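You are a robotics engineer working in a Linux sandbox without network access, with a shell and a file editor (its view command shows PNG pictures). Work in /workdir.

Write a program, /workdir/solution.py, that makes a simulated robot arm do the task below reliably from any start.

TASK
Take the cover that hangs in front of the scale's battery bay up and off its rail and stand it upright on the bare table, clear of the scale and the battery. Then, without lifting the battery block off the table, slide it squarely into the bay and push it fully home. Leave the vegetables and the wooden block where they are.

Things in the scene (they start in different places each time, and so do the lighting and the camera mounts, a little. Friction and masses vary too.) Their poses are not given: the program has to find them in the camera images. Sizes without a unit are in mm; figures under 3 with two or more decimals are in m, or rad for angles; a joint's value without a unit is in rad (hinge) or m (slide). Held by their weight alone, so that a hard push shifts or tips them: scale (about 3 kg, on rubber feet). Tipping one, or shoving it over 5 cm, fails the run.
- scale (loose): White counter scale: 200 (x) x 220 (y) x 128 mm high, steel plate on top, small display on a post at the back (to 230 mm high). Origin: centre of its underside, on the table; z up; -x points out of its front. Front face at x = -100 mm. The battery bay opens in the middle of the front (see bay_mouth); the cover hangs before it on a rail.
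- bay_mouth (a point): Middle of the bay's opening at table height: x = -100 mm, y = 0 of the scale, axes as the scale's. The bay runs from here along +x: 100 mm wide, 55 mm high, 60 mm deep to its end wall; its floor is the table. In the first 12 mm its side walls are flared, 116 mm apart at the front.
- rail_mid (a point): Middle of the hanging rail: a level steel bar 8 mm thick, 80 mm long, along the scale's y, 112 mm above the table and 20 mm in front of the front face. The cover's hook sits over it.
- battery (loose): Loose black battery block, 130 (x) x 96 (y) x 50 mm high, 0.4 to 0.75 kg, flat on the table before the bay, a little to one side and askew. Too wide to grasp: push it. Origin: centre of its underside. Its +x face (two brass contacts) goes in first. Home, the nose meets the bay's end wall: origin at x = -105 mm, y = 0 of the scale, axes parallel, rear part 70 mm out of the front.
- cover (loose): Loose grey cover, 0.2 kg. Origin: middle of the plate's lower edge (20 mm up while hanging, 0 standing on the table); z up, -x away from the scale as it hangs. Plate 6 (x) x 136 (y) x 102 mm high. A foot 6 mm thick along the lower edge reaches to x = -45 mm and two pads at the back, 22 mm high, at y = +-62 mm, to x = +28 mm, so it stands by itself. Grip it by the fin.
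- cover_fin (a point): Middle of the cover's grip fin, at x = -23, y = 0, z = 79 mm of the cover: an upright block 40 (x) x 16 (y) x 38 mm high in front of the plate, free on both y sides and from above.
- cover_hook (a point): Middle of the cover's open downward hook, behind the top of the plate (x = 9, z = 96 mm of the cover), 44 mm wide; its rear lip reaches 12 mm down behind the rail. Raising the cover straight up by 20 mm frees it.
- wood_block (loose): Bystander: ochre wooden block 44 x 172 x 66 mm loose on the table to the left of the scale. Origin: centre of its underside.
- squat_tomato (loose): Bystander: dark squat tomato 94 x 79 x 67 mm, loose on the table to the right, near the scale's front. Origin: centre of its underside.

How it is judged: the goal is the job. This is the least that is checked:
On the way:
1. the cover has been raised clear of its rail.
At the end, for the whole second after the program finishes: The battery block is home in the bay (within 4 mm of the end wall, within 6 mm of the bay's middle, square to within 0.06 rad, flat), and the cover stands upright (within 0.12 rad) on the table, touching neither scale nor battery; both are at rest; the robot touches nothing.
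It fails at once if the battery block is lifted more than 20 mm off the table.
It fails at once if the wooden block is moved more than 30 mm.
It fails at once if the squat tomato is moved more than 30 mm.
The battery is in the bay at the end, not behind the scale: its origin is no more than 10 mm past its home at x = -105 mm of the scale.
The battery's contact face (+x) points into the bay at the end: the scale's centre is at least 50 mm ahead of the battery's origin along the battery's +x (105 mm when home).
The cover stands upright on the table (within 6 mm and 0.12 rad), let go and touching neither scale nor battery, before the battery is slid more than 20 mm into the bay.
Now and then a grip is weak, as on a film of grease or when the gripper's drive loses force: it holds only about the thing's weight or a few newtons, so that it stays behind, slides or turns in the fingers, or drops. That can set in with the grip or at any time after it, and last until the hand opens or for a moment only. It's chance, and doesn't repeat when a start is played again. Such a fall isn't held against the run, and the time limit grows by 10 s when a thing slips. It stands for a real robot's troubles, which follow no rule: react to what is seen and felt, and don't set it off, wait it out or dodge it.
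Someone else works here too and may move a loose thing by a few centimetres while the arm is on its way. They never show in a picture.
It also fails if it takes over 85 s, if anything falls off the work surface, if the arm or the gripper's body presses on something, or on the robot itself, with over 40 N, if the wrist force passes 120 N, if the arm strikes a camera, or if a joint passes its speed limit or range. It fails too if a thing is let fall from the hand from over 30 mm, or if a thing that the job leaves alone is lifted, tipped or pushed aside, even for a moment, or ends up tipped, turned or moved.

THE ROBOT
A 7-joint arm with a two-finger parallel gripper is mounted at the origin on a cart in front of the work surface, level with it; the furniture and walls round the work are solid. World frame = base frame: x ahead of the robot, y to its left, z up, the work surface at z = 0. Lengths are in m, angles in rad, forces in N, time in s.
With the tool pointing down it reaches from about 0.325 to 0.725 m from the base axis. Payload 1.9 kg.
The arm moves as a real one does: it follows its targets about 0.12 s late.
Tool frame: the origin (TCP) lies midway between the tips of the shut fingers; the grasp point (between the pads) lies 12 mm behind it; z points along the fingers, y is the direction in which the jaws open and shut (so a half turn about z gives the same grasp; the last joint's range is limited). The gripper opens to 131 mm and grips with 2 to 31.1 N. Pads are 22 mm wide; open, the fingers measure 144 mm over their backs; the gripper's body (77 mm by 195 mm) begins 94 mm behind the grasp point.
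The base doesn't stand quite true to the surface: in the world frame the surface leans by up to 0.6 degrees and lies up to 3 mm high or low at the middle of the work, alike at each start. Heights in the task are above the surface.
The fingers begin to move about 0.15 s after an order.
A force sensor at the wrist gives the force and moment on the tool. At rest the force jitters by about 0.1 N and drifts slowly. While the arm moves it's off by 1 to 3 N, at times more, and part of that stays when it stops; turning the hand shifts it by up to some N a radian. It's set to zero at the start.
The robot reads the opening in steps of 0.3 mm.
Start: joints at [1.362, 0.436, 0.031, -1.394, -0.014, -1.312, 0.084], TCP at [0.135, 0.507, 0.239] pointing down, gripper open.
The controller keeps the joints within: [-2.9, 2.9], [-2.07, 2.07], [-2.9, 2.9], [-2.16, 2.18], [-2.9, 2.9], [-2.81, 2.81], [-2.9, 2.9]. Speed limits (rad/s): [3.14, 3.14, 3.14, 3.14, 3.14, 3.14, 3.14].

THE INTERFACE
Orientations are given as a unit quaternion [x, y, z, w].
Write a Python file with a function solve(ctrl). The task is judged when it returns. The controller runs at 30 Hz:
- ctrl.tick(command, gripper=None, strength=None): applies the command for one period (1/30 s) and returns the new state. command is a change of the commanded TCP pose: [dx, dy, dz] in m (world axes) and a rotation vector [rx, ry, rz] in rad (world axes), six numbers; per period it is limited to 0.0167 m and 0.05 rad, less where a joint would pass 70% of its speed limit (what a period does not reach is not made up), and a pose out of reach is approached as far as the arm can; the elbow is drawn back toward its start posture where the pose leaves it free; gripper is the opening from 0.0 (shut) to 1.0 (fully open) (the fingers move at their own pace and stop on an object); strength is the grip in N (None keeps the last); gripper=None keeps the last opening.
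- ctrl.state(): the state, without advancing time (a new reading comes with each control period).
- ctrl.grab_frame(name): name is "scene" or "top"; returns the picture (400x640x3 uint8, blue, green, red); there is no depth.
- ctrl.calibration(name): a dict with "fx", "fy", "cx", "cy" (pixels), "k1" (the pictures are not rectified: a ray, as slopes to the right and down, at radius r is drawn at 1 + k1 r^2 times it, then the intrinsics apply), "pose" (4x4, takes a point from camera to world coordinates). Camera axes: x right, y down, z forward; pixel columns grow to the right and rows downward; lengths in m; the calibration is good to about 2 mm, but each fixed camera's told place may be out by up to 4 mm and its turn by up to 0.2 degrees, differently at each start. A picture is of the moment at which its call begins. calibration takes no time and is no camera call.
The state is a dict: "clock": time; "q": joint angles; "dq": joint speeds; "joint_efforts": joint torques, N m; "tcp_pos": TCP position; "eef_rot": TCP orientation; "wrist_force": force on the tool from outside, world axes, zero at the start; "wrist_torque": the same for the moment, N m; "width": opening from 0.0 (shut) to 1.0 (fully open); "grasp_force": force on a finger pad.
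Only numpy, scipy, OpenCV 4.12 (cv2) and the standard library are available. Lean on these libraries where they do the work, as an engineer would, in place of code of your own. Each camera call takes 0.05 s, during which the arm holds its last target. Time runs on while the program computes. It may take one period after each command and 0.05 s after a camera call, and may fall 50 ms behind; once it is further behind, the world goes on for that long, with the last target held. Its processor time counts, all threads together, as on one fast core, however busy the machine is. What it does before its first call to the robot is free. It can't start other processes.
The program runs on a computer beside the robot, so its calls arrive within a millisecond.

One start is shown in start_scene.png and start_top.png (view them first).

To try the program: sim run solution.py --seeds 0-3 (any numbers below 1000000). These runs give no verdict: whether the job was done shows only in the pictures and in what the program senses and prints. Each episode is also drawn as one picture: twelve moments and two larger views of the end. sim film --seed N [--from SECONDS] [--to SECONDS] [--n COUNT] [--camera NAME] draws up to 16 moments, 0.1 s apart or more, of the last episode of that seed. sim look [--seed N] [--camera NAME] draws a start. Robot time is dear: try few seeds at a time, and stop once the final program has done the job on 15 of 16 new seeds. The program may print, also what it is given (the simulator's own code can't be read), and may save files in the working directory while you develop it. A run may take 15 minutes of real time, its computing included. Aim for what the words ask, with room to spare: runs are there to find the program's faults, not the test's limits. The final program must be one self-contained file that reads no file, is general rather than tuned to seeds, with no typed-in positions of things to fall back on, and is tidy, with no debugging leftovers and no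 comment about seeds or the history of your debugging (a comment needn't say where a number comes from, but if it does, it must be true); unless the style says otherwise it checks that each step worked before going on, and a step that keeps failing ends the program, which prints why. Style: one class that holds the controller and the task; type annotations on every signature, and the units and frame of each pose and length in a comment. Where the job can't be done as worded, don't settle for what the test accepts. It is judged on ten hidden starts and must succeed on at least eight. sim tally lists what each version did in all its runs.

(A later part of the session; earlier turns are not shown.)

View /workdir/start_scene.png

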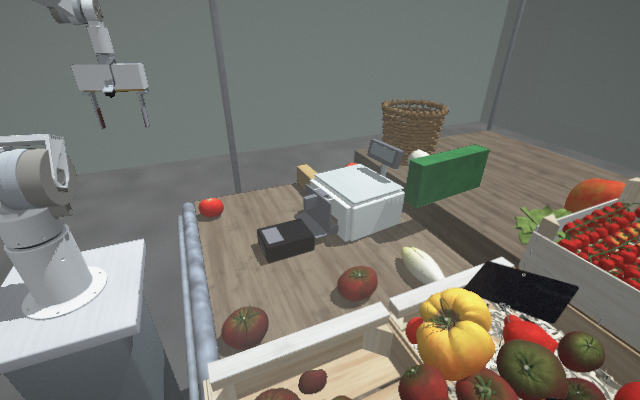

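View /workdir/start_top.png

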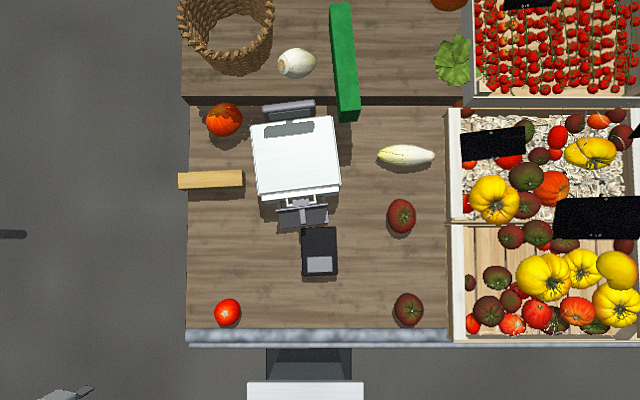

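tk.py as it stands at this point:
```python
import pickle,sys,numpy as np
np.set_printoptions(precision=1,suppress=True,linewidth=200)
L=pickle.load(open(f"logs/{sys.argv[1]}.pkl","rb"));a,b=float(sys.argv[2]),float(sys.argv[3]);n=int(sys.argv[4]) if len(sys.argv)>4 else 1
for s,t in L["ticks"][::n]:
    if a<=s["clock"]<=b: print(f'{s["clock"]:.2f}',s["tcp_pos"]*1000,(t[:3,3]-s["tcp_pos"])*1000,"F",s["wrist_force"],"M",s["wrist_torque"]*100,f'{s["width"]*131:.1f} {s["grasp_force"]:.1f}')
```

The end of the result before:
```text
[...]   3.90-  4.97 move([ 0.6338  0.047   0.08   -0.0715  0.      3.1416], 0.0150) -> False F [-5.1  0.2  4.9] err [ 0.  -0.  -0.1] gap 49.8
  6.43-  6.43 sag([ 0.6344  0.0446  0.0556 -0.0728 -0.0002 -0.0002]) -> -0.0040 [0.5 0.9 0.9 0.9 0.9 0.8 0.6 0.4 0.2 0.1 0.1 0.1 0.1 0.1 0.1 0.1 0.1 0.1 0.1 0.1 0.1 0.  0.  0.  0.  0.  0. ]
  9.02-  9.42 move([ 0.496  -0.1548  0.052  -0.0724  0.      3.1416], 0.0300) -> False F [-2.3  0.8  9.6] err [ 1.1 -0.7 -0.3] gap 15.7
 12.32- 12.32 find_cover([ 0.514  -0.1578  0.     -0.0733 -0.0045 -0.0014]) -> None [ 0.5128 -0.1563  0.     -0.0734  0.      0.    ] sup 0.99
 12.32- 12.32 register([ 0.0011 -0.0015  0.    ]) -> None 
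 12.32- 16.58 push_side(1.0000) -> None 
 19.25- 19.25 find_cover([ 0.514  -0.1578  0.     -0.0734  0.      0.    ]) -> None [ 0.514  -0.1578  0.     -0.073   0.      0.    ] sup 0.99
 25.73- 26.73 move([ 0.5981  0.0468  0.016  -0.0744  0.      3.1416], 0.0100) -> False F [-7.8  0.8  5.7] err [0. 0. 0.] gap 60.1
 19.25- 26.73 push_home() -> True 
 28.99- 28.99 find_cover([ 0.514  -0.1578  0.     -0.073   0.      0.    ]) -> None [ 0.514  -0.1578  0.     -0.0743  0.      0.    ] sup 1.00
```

```bash
cd /workdir; sed -n 5,45p logs/5.txt | cut -c1-170; python3 tk.py 5 5.4 8.3 2;echo;  python3 tk.py 5 14.9 16.7; grep -h "track(battery" logs/[1-6].txt | cut -c1-160 | sed 's/(battery.*)//'
```

```text
  0.00-  0.00 cover_stands_clear() -> False 
  0.00-  2.39 move([ 0.6088  0.0372  0.15   -0.0401  0.      3.1416], 0.4000) -> True F [ 0.2 -1.  -0.1] err [-0.4 -1.4 -1.2] gap 49.8
  2.59-  2.59 unmoved(scale) -> True 
  2.59-  2.99 move([ 0.6088  0.0372  0.145  -0.0401  0.      3.1416], 0.1200) -> True F [ 0.6 -0.5  0. ] err [-0.3 -1.2 -0.1] gap 49.8
  2.99-  3.76 move([ 0.6088  0.0372  0.08   -0.0401  0.      3.1416], 0.1200) -> True F [ 0.4 -0.4 -0.6] err [-0.8 -1.1 -0.2] gap 49.8
  3.89-  5.09 move([ 0.6328  0.0362  0.08   -0.0401  0.      3.1416], 0.0150) -> False F [-4.7  0.6  5. ] err [ 0. -0. -0.] gap 49.8
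  5.09-  5.33 move([ 0.6192  0.0354  0.0801 -0.0401  0.      3.1416], 0.1200) -> True F [ 0.9 -0.1 -0. ] err [ 2.2 -1.1 -0.3] gap 49.8
  0.00-  5.96 grip_cover() -> [-0.016   0.      0.06    0.      0.      3.1416] 
  5.96-  6.46 move([ 0.6192  0.0354  0.116  -0.0401  0.      3.1416], 0.1200) -> True F [ 1.  -0.2 -1.3] err [ 1.1 -1.3  0.5] gap 15.0
  6.56-  6.56 sag([ 0.6356  0.0335  0.0561 -0.0424 -0.001  -0.0003]) -> 0.0360 [0.  0.  0.  0.  0.  0.1 0.1 0.1 0.1 0.1 0.1 0.1 0.1 0.1 0.2 0.2 0.2 0.2 0.3 0.8 0.9 1.  1.
  6.79-  8.12 move([ 0.6192  0.0354  0.0801 -0.0401  0.      3.1416], 0.0300) -> True F [ 0.7 -0.4  1.2] err [-0.2 -1.2  0.1] gap 16.0
  5.96-  8.12 lift_cover([-0.016   0.      0.06    0.      0.      3.1416]) -> False 
  8.62-  9.26 move([ 0.6142  0.0356  0.1301 -0.0401  0.      3.1416], 0.1200) -> True F [ 0.7 -0.4  0.5] err [ 1.2 -1.2  0.5] gap 49.8
  9.26-  9.62 move([ 0.6142  0.0356  0.15   -0.0401  0.      3.1416], 0.4000) -> True F [ 0.8 -0.2  0.6] err [ 1.3 -1.3  0.7] gap 49.8
  9.62- 10.66 move([ 0.3887  0.0424  0.15   -0.0417  0.      3.1416], 0.4000) -> True F [ 0.5 -0.2 -0.1] err [ 2.7 -1.2  2.9] gap 49.8
 10.86- 10.86 locate(scale, [ 0.7634  0.0268  0.     -0.0417  0.      0.    ], 0.0700, 0.4800) -> True [ 0.7635  0.0269 -0.0417] sup 0.75
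 10.86- 10.86 track(scale) -> True [ 0.7635  0.0269 -0.0417] sup 0.75
 10.86- 10.86 track(battery) -> True [-0.2472  0.0199  0.1302] sup 0.95
 10.86- 10.86 find_cover([ 0.6348  0.0361  0.02   -0.0401  0.      0.    ]) -> None [ 0.6351  0.0342  0.02   -0.0441  0.      0.    ] sup 1.00
 10.86- 10.86 cover_stands_clear() -> False 
 10.86- 11.99 move([ 0.6091  0.0353  0.15   -0.0441  0.      3.1416], 0.4000) -> True F [ 0.9 -0.2 -0.4] err [-3.5  0.2 -6.4] gap 49.8
 12.19- 12.19 unmoved(scale) -> True 
 12.19- 12.53 move([ 0.6091  0.0353  0.145  -0.0441  0.      3.1416], 0.1200) -> True F [ 0.6 -0.4 -0.3] err [ 0.7 -0.3  2.5] gap 49.8
 12.53- 13.29 move([ 0.6091  0.0353  0.08   -0.0441  0.      3.1416], 0.1200) -> True F [ 0.3 -0.1 -0.6] err [-0.2 -0.3  1.6] gap 49.8
 13.43- 14.56 move([ 0.6331  0.0343  0.08   -0.0441  0.      3.1416], 0.0150) -> False F [-5.3  0.2  5.1] err [ 0. -0. -0.] gap 49.8
 14.56- 14.79 move([ 0.6192  0.0345  0.0819 -0.0441  0.      3.1416], 0.1200) -> True F [ 0.2 -0.5 -0.1] err [ 2.8 -0.6  1.6] gap 49.8
 10.86- 15.43 grip_cover() -> [-0.016   0.      0.06    0.      0.      3.1416] 
 15.43- 15.93 move([ 0.6192  0.0345  0.116  -0.0441  0.      3.1416], 0.1200) -> True F [ 0.2 -0.3  0.5] err [ 1.8 -0.1  2.7] gap 5.1
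 15.43- 16.02 lift_cover([-0.016   0.      0.06    0.      0.      3.1416]) -> False 
 16.62- 17.26 move([ 0.6142  0.0347  0.166  -0.0441  0.      3.1416], 0.1200) -> True F [ 0.9 -0.2  0.7] err [ 1.8 -0.5  2.3] gap 49.8
 17.26- 18.29 move([ 0.3888  0.0425  0.15   -0.0417  0.      3.1416], 0.4000) -> True F [ 0.2 -0.2 -0. ] err [ 3.3 -0.2  4.7] gap 49.8
 18.49- 18.49 locate(scale, [ 0.7635  0.0269  0.     -0.0417  0.      0.    ], 0.0700, 0.4800) -> True [ 0.7635  0.0268 -0.0424] sup 0.74
 18.49- 18.49 track(scale) -> True [ 0.7635  0.0268 -0.0424] sup 0.74
 18.49- 18.49 track(battery) -> True [-0.2472  0.0197  0.131 ] sup 0.95
 18.49- 18.49 find_cover([ 0.6351  0.0342  0.02   -0.0441  0.      0.    ]) -> None [ 0.6349  0.0345  0.02   -0.0422  0.      0.    ] sup 1.00
 18.49- 18.49 cover_stands_clear() -> False 
 18.49- 19.72 move([ 0.609   0.0356  0.15   -0.0422  0.      3.1416], 0.4000) -> True F [ 0.7 -0.1 -0.5] err [-3.5  0.1 -6.4] gap 49.8
 19.92- 19.92 unmoved(scale) -> True 
 19.92- 20.25 move([ 0.609   0.0356  0.145  -0.0422  0.      3.1416], 0.1200) -> True F [ 0.5 -0.3 -0. ] err [ 0.7 -0.2  2.6] gap 49.8
 20.25- 21.02 move([ 0.609   0.0356  0.08   -0.0422  0.      3.1416], 0.1200) -> True F [ 0.4 -0.4 -0.1] err [-0.2 -0.2  1.6] gap 49.8
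 21.15- 22.28 move([ 0.6329  0.0346  0.08   -0.0422  0.      3.1416], 0.0150) -> False F [-4.4  0.4  4.4] err [ 0.  0. -0.] gap 49.8
5.42 [620.6  33.8  79.9] [-1.4  1.6  0.2] F [ 0.5 -0.3 -0.1] M [-2.9 -5.2 -2.1] 49.8 0.0
5.49 [620.3  34.1  79.8] [-1.1  1.3  0.2] F [ 0.6 -0.2 -0.2] M [-2.8 -5.3 -2.1] 49.8 0.0
5.56 [620.2  34.2  79.9] [-0.9  1.2  0.2] F [ 0.9 -0.3 -0.1] M [-3.1 -5.2 -1.3] 49.8 0.0
5.62 [620.1  34.2  80. ] [-0.8  1.2  0.1] F [ 0.7 -0.3 -0.2] M [-4.1 -5.  -0.5] 45.4 0.0
5.69 [619.9  34.1  80. ] [-0.7  1.3  0. ] F [ 0.6 -0.4 -0.2] M [-3.8 -5.3 -2.1] 33.5 0.0
5.76 [619.8  34.2  80.1] [-0.5  1.2  0. ] F [ 0.7 -0.4 -0.2] M [-4.3 -5.7 -1.4] 19.8 0.0
5.83 [619.6  34.4  80.1] [-0.3  1.   0. ] F [ 0.5 -0.5 -0.1] M [-8.5 -4.2 -3.2] 15.7 31.0
5.89 [619.6  34.4  80.1] [-0.3  1.   0. ] F [ 0.7 -0.2 -0.3] M [ 0.7 -5.8 -1.4] 15.7 31.0
5.96 [619.6  34.4  80.1] [-0.3  1.   0. ] F [ 0.7 -0.1 -0.3] M [-0.8 -8.3 -1.9] 15.7 31.0
6.03 [619.5  34.3  80.1] [-0.2  1.1  1.3] F [ 0.9 -0.2 -1.2] M [ -0.7 -10.8  -2.4] 16.0 19.2
6.09 [618.   34.3  80.8] [1.2 1.1 7.3] F [ 0.9 -0.2 -2.4] M [-1.3 -8.3 -0.7] 16.0 17.6
6.16 [617.1  34.3  85.6] [ 2.2  1.1 10.5] F [ 0.6 -0.1 -2.2] M [-2.9 -3.  -1.7] 16.0 17.5
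6.22 [618.5  34.2  94.4] [0.7 1.2 9.6] F [ 0.3 -0.2 -1.8] M [-2.4 -6.  -1.5] 16.0 17.5
6.29 [619.5  34.1 103.4] [-0.2  1.3  8.6] F [-0.2 -0.1 -1.9] M [-3.2 -5.7 -1.5] 15.7 17.5
6.36 [619.8  34.1 111. ] [-0.6  1.3  5. ] F [ 0.9 -0.3 -1.6] M [-4. -4. -1.] 15.7 17.5
6.42 [620.3  34.1 115.7] [-1.1  1.3  0.3] F [ 0.8 -0.2 -1.3] M [-2.3 -4.3 -1.5] 15.4 17.5
6.49 [620.1  34.1 116.5] [-0.8  1.3 -0.5] F [ 0.9 -0.3 -0.7] M [ -4.  -10.7  -1.2] 15.0 17.5
6.56 [619.5  34.2 116.1] [-0.3  1.2 -0.1] F [ 0.6 -0.5 -0.8] M [-1.7 -7.1 -4.2] 15.0 17.5
6.72 [619.5  34.2 116.1] [-0.3  1.2 -0.1] F [ 0.4 -0.4 -0.8] M [-4.1 -1.8 -2.9] 15.0 17.5
6.79 [619.5  34.3 116.1] [-0.3  1.1 -0.1] F [ 0.4 -0.3 -0.6] M [-3.   1.4 -3.3] 15.0 17.5
6.86 [619.5  34.2 116.1] [-0.3  1.2 -1.1] F [ 0.5 -0.2 -0.2] M [-3.  -2.  -2.9] 15.0 17.5
6.92 [619.6  34.2 115.9] [-0.4  1.2 -2.9] F [-0.  -0.1  1.2] M [ 0.2  7.3 -3.4] 15.0 17.5
6.99 [620.3  34.2 115.1] [-1.1  1.2 -4.1] F [0.7 0.1 1.5] M [-0.2 -1.9 -2.4] 15.4 17.5
7.06 [620.4  34.3 113.2] [-1.2  1.1 -4.2] F [ 0.6 -0.1  1.9] M [-1.4 -4.3 -3.8] 15.7 17.5
7.12 [620.   34.2 110.5] [-0.8  1.2 -3.5] F [ 0.2 -0.5  1.7] M [-0.7 -5.9 -4.8] 15.7 17.5
7.19 [619.7  34.2 108.1] [-0.5  1.2 -3. ] F [ 0.4 -0.   1.9] M [-1.3 -4.2 -6.4] 15.7 17.5
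7.26 [619.6  34.2 105.8] [-0.4  1.2 -2.8] F [ 0.6 -0.6  1.7] M [-0.1 -3.5 -6.1] 15.7 17.5
7.33 [619.5  34.2 103.7] [-0.3  1.2 -2.6] F [ 0.6 -0.2  1.9] M [-0.9 -4.  -7.5] 15.7 17.5
7.39 [619.5  34.2 101.5] [-0.3  1.2 -2.5] F [ 1.  -0.8  1.4] M [-0.9 -4.3 -7.8] 16.0 17.5
7.46 [619.5  34.2  99.5] [-0.2  1.2 -2.4] F [ 0.8 -0.6  1.7] M [-1.2 -4.8 -6.4] 16.0 17.5
7.53 [619.4  34.1  97.4] [-0.2  1.3 -2.4] F [ 0.4 -0.4  1.8] M [-1.2 -4.3 -7.1] 16.0 17.5
7.59 [619.4  34.1  95.4] [-0.2  1.3 -2.4] F [ 0.7 -0.6  1.5] M [-2.7 -4.7 -6.3] 16.0 17.5
7.66 [619.4  34.2  93.4] [-0.2  1.2 -2.4] F [ 0.5 -0.3  1.5] M [-1.9 -3.9 -6.8] 16.0 17.5
7.72 [619.4  34.2  91.4] [-0.2  1.2 -2.3] F [ 0.7 -0.4  1.3] M [-2.8 -4.3 -7.4] 16.0 17.5
7.79 [619.4  34.1  89.4] [-0.2  1.3 -2.3] F [ 0.6 -0.4  2. ] M [-3.2 -3.4 -7.4] 16.0 17.5
7.86 [619.4  34.1  87.4] [-0.2  1.3 -2.3] F [ 0.6 -0.5  1.4] M [-4.3 -4.3 -7.6] 16.0 17.5
7.92 [619.4  34.1  85.4] [-0.2  1.3 -2.3] F [ 0.9 -0.6  1.3] M [-4.1 -2.9 -6.8] 16.0 17.5
7.99 [619.4  34.1  83.4] [-0.2  1.3 -2.3] F [ 0.9 -0.4  1.4] M [-5.2 -4.4 -8.1] 16.0 17.5
8.06 [619.3  34.1  81.4] [-0.1  1.3 -1.4] F [ 1.  -0.2  1.6] M [-6.1 -4.9 -7.5] 16.0 17.5
8.12 [619.1  34.2  80.1] [ 0.2  1.2 -0.1] F [ 0.7 -0.4  1.2] M [-3.1 -3.1 -7.9] 16.0 17.5
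8.19 [619.1  34.2  80. ] [0.2 1.2 0.1] F [ 0.4 -0.5  1.1] M [-4.3  1.4 -7.2] 16.0 17.5
8.26 [619.1  34.2  79.9] [0.1 1.2 0.1] F [ 0.3 -0.2  1.6] M [-5.4  2.5 -7.8] 16.0 17.5

14.93 [621.4  33.7  83.9] [-2.2  0.8 -2. ] F [ 0.6 -0.5 -0. ] M [-3.5 -3.9 -1.3] 49.8 0.0
14.96 [621.2  33.8  83.8] [-2.   0.7 -1.9] F [ 0.6 -0.1  0.1] M [-1.9 -2.8 -1. ] 49.8 0.0
14.99 [621.1  33.9  83.7] [-1.9  0.6 -1.8] F [ 0.6 -0.1  0. ] M [-2.1 -3.6 -1.5] 49.8 0.0
15.03 [621.   33.9  83.7] [-1.8  0.6 -1.8] F [ 0.5 -0.2  0.1] M [-2.4 -2.  -1.1] 49.8 0.0
15.06 [620.9  33.9  83.8] [-1.7  0.7 -1.9] F [ 0.5 -0.2 -0. ] M [-3.5 -3.2 -1.1] 49.2 0.0
15.09 [620.8  33.8  83.8] [-1.6  0.7 -1.9] F [ 0.5 -0.1  0. ] M [-2.6 -4.2 -1.2] 45.4 0.0
15.12 [620.7  33.8  83.8] [-1.5  0.7 -1.9] F [ 0.5 -0.3  0. ] M [-3.4 -3.4  0. ] 39.9 0.0
15.16 [620.6  33.8  83.8] [-1.4  0.7 -1.9] F [ 0.5 -0.3  0. ] M [-3.4 -3.7 -1.3] 33.5 0.0
15.19 [620.5  33.8  83.8] [-1.3  0.7 -1.9] F [ 0.3 -0.2  0.1] M [-2.6 -3.2 -0.3] 26.6 0.0
15.22 [620.4  33.8  83.8] [-1.2  0.7 -1.9] F [ 0.4 -0.3  0.1] M [-2.7 -2.9 -0.5] 19.8 0.0
15.26 [620.3  33.8  83.8] [-1.1  0.7 -1.9] F [ 0.  -0.3 -0. ] M [-3.1 -3.2 -1.9] 15.7 31.0
15.29 [620.3  33.8  83.8] [-1.1  0.7 -1.9] F [ 0.4 -0.4 -0.2] M [-4.7 -5.7 -2. ] 15.7 31.0
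15.32 [620.3  33.8  83.8] [-1.1  0.7 -1.9] F [ 0.6 -0.3 -0.1] M [-4.9 -6.8 -1.2] 15.7 31.0
15.36 [620.3  33.8  83.8] [-1.1  0.7 -1.9] F [ 0.7 -0.4 -0.3] M [-5.  -9.2 -1.7] 15.7 31.0
15.39 [620.3  33.9  83.8] [-1.1  0.7 -1.9] F [ 0.8 -0.6 -0.3] M [ -9.9 -10.5  -1.1] 15.7 31.0
15.43 [620.3  33.9  83.8] [-1.1  0.6 -1.9] F [ 1.  -0.6 -0.3] M [-10.4 -11.   -1.1] 15.7 31.0
15.46 [620.3  34.   83.8] [-1.   0.5 -1.9] F [ 0.8 -0.5 -0.5] M [ -6.6 -10.2  -1.4] 16.0 13.6
15.49 [620.   34.1  83.8] [-0.8  0.4 -0.6] F [ 0.6 -0.5 -0.7] M [-7.2 -8.7 -2. ] 16.0 8.8
15.53 [619.5  34.3  83.9] [-0.3  0.2  1.8] F [ 0.7 -0.  -1.4] M [-4.8 -9.6 -2.6] 16.0 7.9
15.56 [618.5  34.5  84.5] [ 0.7 -0.   5. ] F [ 0.1 -0.3 -1.9] M [-4.2 -6.1 -2.5] 16.0 7.7
15.59 [617.9  34.7  86.3] [ 1.3 -0.2  7. ] F [ 0.  -0.5 -2. ] M [-7.8 -2.9 -3.7] 16.0 7.7
15.62 [618.   34.8  89.3] [ 1.2 -0.3  7.7] F [ 0.3 -0.8 -2. ] M [-7.  -2.9 -2.6] 16.0 7.7
15.66 [618.6  34.7  93.3] [ 0.6 -0.2  7.6] F [ 0.6 -1.2 -1.3] M [-5.7 -3.4 -3.1] 16.0 7.7
15.69 [619.4  34.7  97.7] [-0.2 -0.2  7. ] F [ 1.1 -0.6 -1.4] M [-5.4 -4.3 -1.5] 16.0 7.7
15.72 [619.9  34.7 102. ] [-0.7 -0.2  6.4] F [ 0.7 -0.3 -1.1] M [-3.6 -5.2 -2.3] 16.0 7.7
15.76 [620.2  34.7 106.1] [-0.9 -0.2  6.2] F [ 0.4  0.1 -1.2] M [-3.5 -5.  -2.4] 16.0 7.7
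15.79 [620.3  34.7 109.8] [-1.  -0.2  4.9] F [ 0.6 -0.6 -1. ] M [-2.4 -3.5 -1.7] 16.0 7.7
15.82 [620.5  34.7 113.2] [-1.2 -0.2  2.8] F [ 0.8 -0.6 -0.6] M [ 0.  -2.3 -1.4] 15.7 7.7
15.86 [620.8  34.7 115.9] [-1.6 -0.2  0.1] F [ 1.  -0.7 -0.3] M [ 1.3 -3.  -1.4] 15.7 7.6
15.89 [621.1  34.6 117.9] [-1.9 -0.1 -1.9] F [ 0.4 -0.5  0.8] M [-1.3  3.  -1. ] 10.2 0.2
15.93 [621.1  34.4 118.7] [-1.8  0.1 -2.7] F [ 0.2 -0.3  0.5] M [-3.6 -3.4 -0.9] 5.1 0.0
15.96 [620.8  34.3 118.7] [-1.6  0.2 -2.7] F [ 0.5 -0.3  0.1] M [-3.7 -5.  -1.4] 2.4 0.0
15.99 [620.4  34.2 118.2] [-1.1  0.3 -2.2] F [ 0.5 -0.6 -0.3] M [-2.9 -4.9 -1.6] 1.4 0.0
16.02 [620.   34.4 118. ] [-0.8  0.2 -2. ] F [ 0.2 -0.   0.4] M [ 4.2  1.4 -1.9] 0.7 0.4
16.16 [620.   34.2 118.2] [-0.8  0.3 -2.2] F [ 0.5 -0.5 -0.2] M [-3.1 -4.2 -0.6] 0.3 0.0
16.19 [619.9  34.1 118.1] [-0.7  0.4 -2.1] F [ 0.6 -0.3 -0. ] M [-1.9 -3.4 -2. ] 0.3 0.2
16.23 [620.   34.1 118.1] [-0.8  0.4 -2.1] F [ 0.7 -0.5 -0.3] M [-3.9 -5.  -1.5] 0.3 0.0
16.26 [620.1  34.1 118.2] [-0.8  0.4 -2.2] F [ 0.7 -0.4 -0.1] M [-3.  -3.6 -1.3] 0.3 0.0
16.29 [620.1  34.2 118.2] [-0.9  0.4 -2.2] F [ 0.8 -0.3 -0. ] M [-3.3 -4.7 -2.2] 1.4 0.0
16.32 [620.   34.2 118.1] [-0.8  0.4 -2.1] F [ 0.7 -0.4 -0.1] M [-3.2 -4.7 -1.4] 5.1 0.0
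16.36 [620.   34.1 118. ] [-0.8  0.4 -2. ] F [ 0.6 -0.4 -0.1] M [-4.  -4.8 -1.1] 10.6 0.0
16.39 [620.   34.2 118. ] [-0.8  0.4 -2. ] F [ 0.7 -0.3 -0.1] M [-4.4 -4.8 -1.3] 17.1 0.0
16.43 [620.   34.1 118. ] [-0.8  0.4 -2. ] F [ 0.7 -0.4 -0.1] M [-3.4 -4.4 -1.9] 23.6 0.0
16.46 [620.   34.1 118. ] [-0.8  0.4 -2. ] F [ 0.7 -0.3 -0.2] M [-4.3 -4.7 -1.6] 30.7 0.0
16.49 [620.1  34.2 118. ] [-0.8  0.4 -2. ] F [ 0.7 -0.3 -0.1] M [-3.4 -5.4 -1.1] 37.6 0.0
16.52 [620.1  34.2 118. ] [-0.8  0.3 -2. ] F [ 0.7 -0.4 -0.1] M [-3.9 -5.6 -1.7] 43.7 0.0
16.56 [620.1  34.2 118. ] [-0.8  0.3 -2. ] F [ 0.8 -0.4 -0.2] M [-3.9 -5.5 -1.7] 46.8 0.0
16.59 [620.1  34.2 118. ] [-0.8  0.3 -2. ] F [ 0.7 -0.4 -0.2] M [-3.7 -4.3 -1.7] 48.5 0.0
16.62 [620.1  34.2 118. ] [-0.8  0.3 -2. ] F [ 0.7 -0.3 -0.1] M [-3.8 -4.9 -1.3] 49.2 0.0
16.66 [620.1  34.2 118. ] [-0.9  0.3 -2. ] F [ 0.6 -0.4 -0.1] M [-3.8 -6.  -1.4] 49.5 0.0
16.69 [620.1  34.2 118. ] [-1.   0.3 -0.7] F [ 0.8 -0.3 -0.2] M [-3.3 -6.8 -2.2] 49.8 0.0
  6.55-  6.55 track -> True [-0.2461  0.0157  0.0566] sup 1.00
 12.71- 12.71 track -> True [-0.2457  0.0152  0.0588] sup 0.99
 15.91- 15.91 track -> True [-0.2219  0.0071  0.0002] sup 1.00
 16.71- 16.71 track -> True [-0.1962  0.0013  0.0063] sup 1.00
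 17.51- 17.51 track -> True [-0.1718  0.0001  0.012 ] sup 1.00
 22.81- 22.81 track -> True [-0.1069  0.0008 -0.0001] sup 1.00
  6.92-  6.92 track -> True [-0.2505 -0.0036 -0.1219] sup 0.87
 13.10- 13.10 track -> True [-0.25   -0.0036 -0.13  ] sup 0.95
 16.42- 16.42 track -> True [-0.2238  0.002   0.0019] sup 1.00
 17.25- 17.25 track -> True [-0.1967 -0.0007  0.0034] sup 0.98
 18.08- 18.08 track -> True [-0.17    0.0001  0.0031] sup 1.00
 23.28- 23.28 track -> True [-0.1062 -0.0006 -0.0076] sup 0.99
  6.21-  6.21 track -> True [-0.2497  0.036   0.1715] sup 1.00
 12.49- 12.49 track -> True [-0.2497  0.0352  0.1743] sup 1.00
 20.01- 20.01 track -> True [-0.2595  0.      0.0014] sup 0.97
 23.12- 23.12 track -> True [-0.2381  0.0001 -0.0002] sup 1.00
 23.88- 23.88 track -> True [-0.2156  0.0002  0.0052] sup 1.00
 24.65- 24.65 track -> True [-0.1934 -0.0001  0.0009] sup 1.00
 25.42- 25.42 track -> True [-0.1716 -0.      0.0089] sup 1.00
 30.72- 30.72 track -> True [-0.1065  0.     -0.0056] sup 1.00
  6.48-  6.48 track -> True [-0.2502  0.008   0.0936] sup 1.00
 12.82- 12.82 track -> True [-0.25    0.0072  0.1128] sup 0.99
 15.99- 15.99 track -> True [-0.2241  0.0001  0.0001] sup 1.00
 16.82- 16.82 track -> True [-0.1972  0.0005  0.0011] sup 1.00
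 17.66- 17.66 track -> True [-0.1701  0.0001 -0.0112] sup 1.00
 22.89- 22.89 track -> True [-0.1064 -0.0015 -0.0008] sup 0.99
 10.86- 10.86 track -> True [-0.2472  0.0199  0.1302] sup 0.95
 18.49- 18.49 track -> True [-0.2472  0.0197  0.131 ] sup 0.95
 23.75- 23.75 track -> True [-0.2483  0.0201  0.1275] sup 1.00
 30.00- 30.00 track -> True [-0.2481  0.0197  0.1221] sup 0.99
 33.32- 33.32 track -> True [-0.219   0.0094  0.0302] sup 1.00
 34.15- 34.15 track -> True [-0.1938  0.0005 -0.0029] sup 1.00
 34.95- 34.95 track -> True [-0.171  -0.0003  0.0052] sup 1.00
 39.95- 39.95 track -> True [-0.1061  0.0001  0.0029] sup 1.00
  6.43-  6.43 track -> True [-0.2502  0.0177 -0.0531] sup 1.00
 12.32- 12.32 track -> True [-0.2503  0.0154 -0.0522] sup 0.97
 19.25- 19.25 track -> True [-0.2476 -0.0009 -0.0004] sup 0.96
 22.46- 22.46 track -> True [-0.2195 -0.0009 -0.0025] sup 1.00
 23.26- 23.26 track -> True [-0.1936 -0.0001  0.0043] sup 1.00
 24.06- 24.06 track -> True [-0.167   0.0001  0.0117] sup 1.00
 28.99- 28.99 track -> True [-0.1059  0.0007 -0.0015] sup 1.00
```

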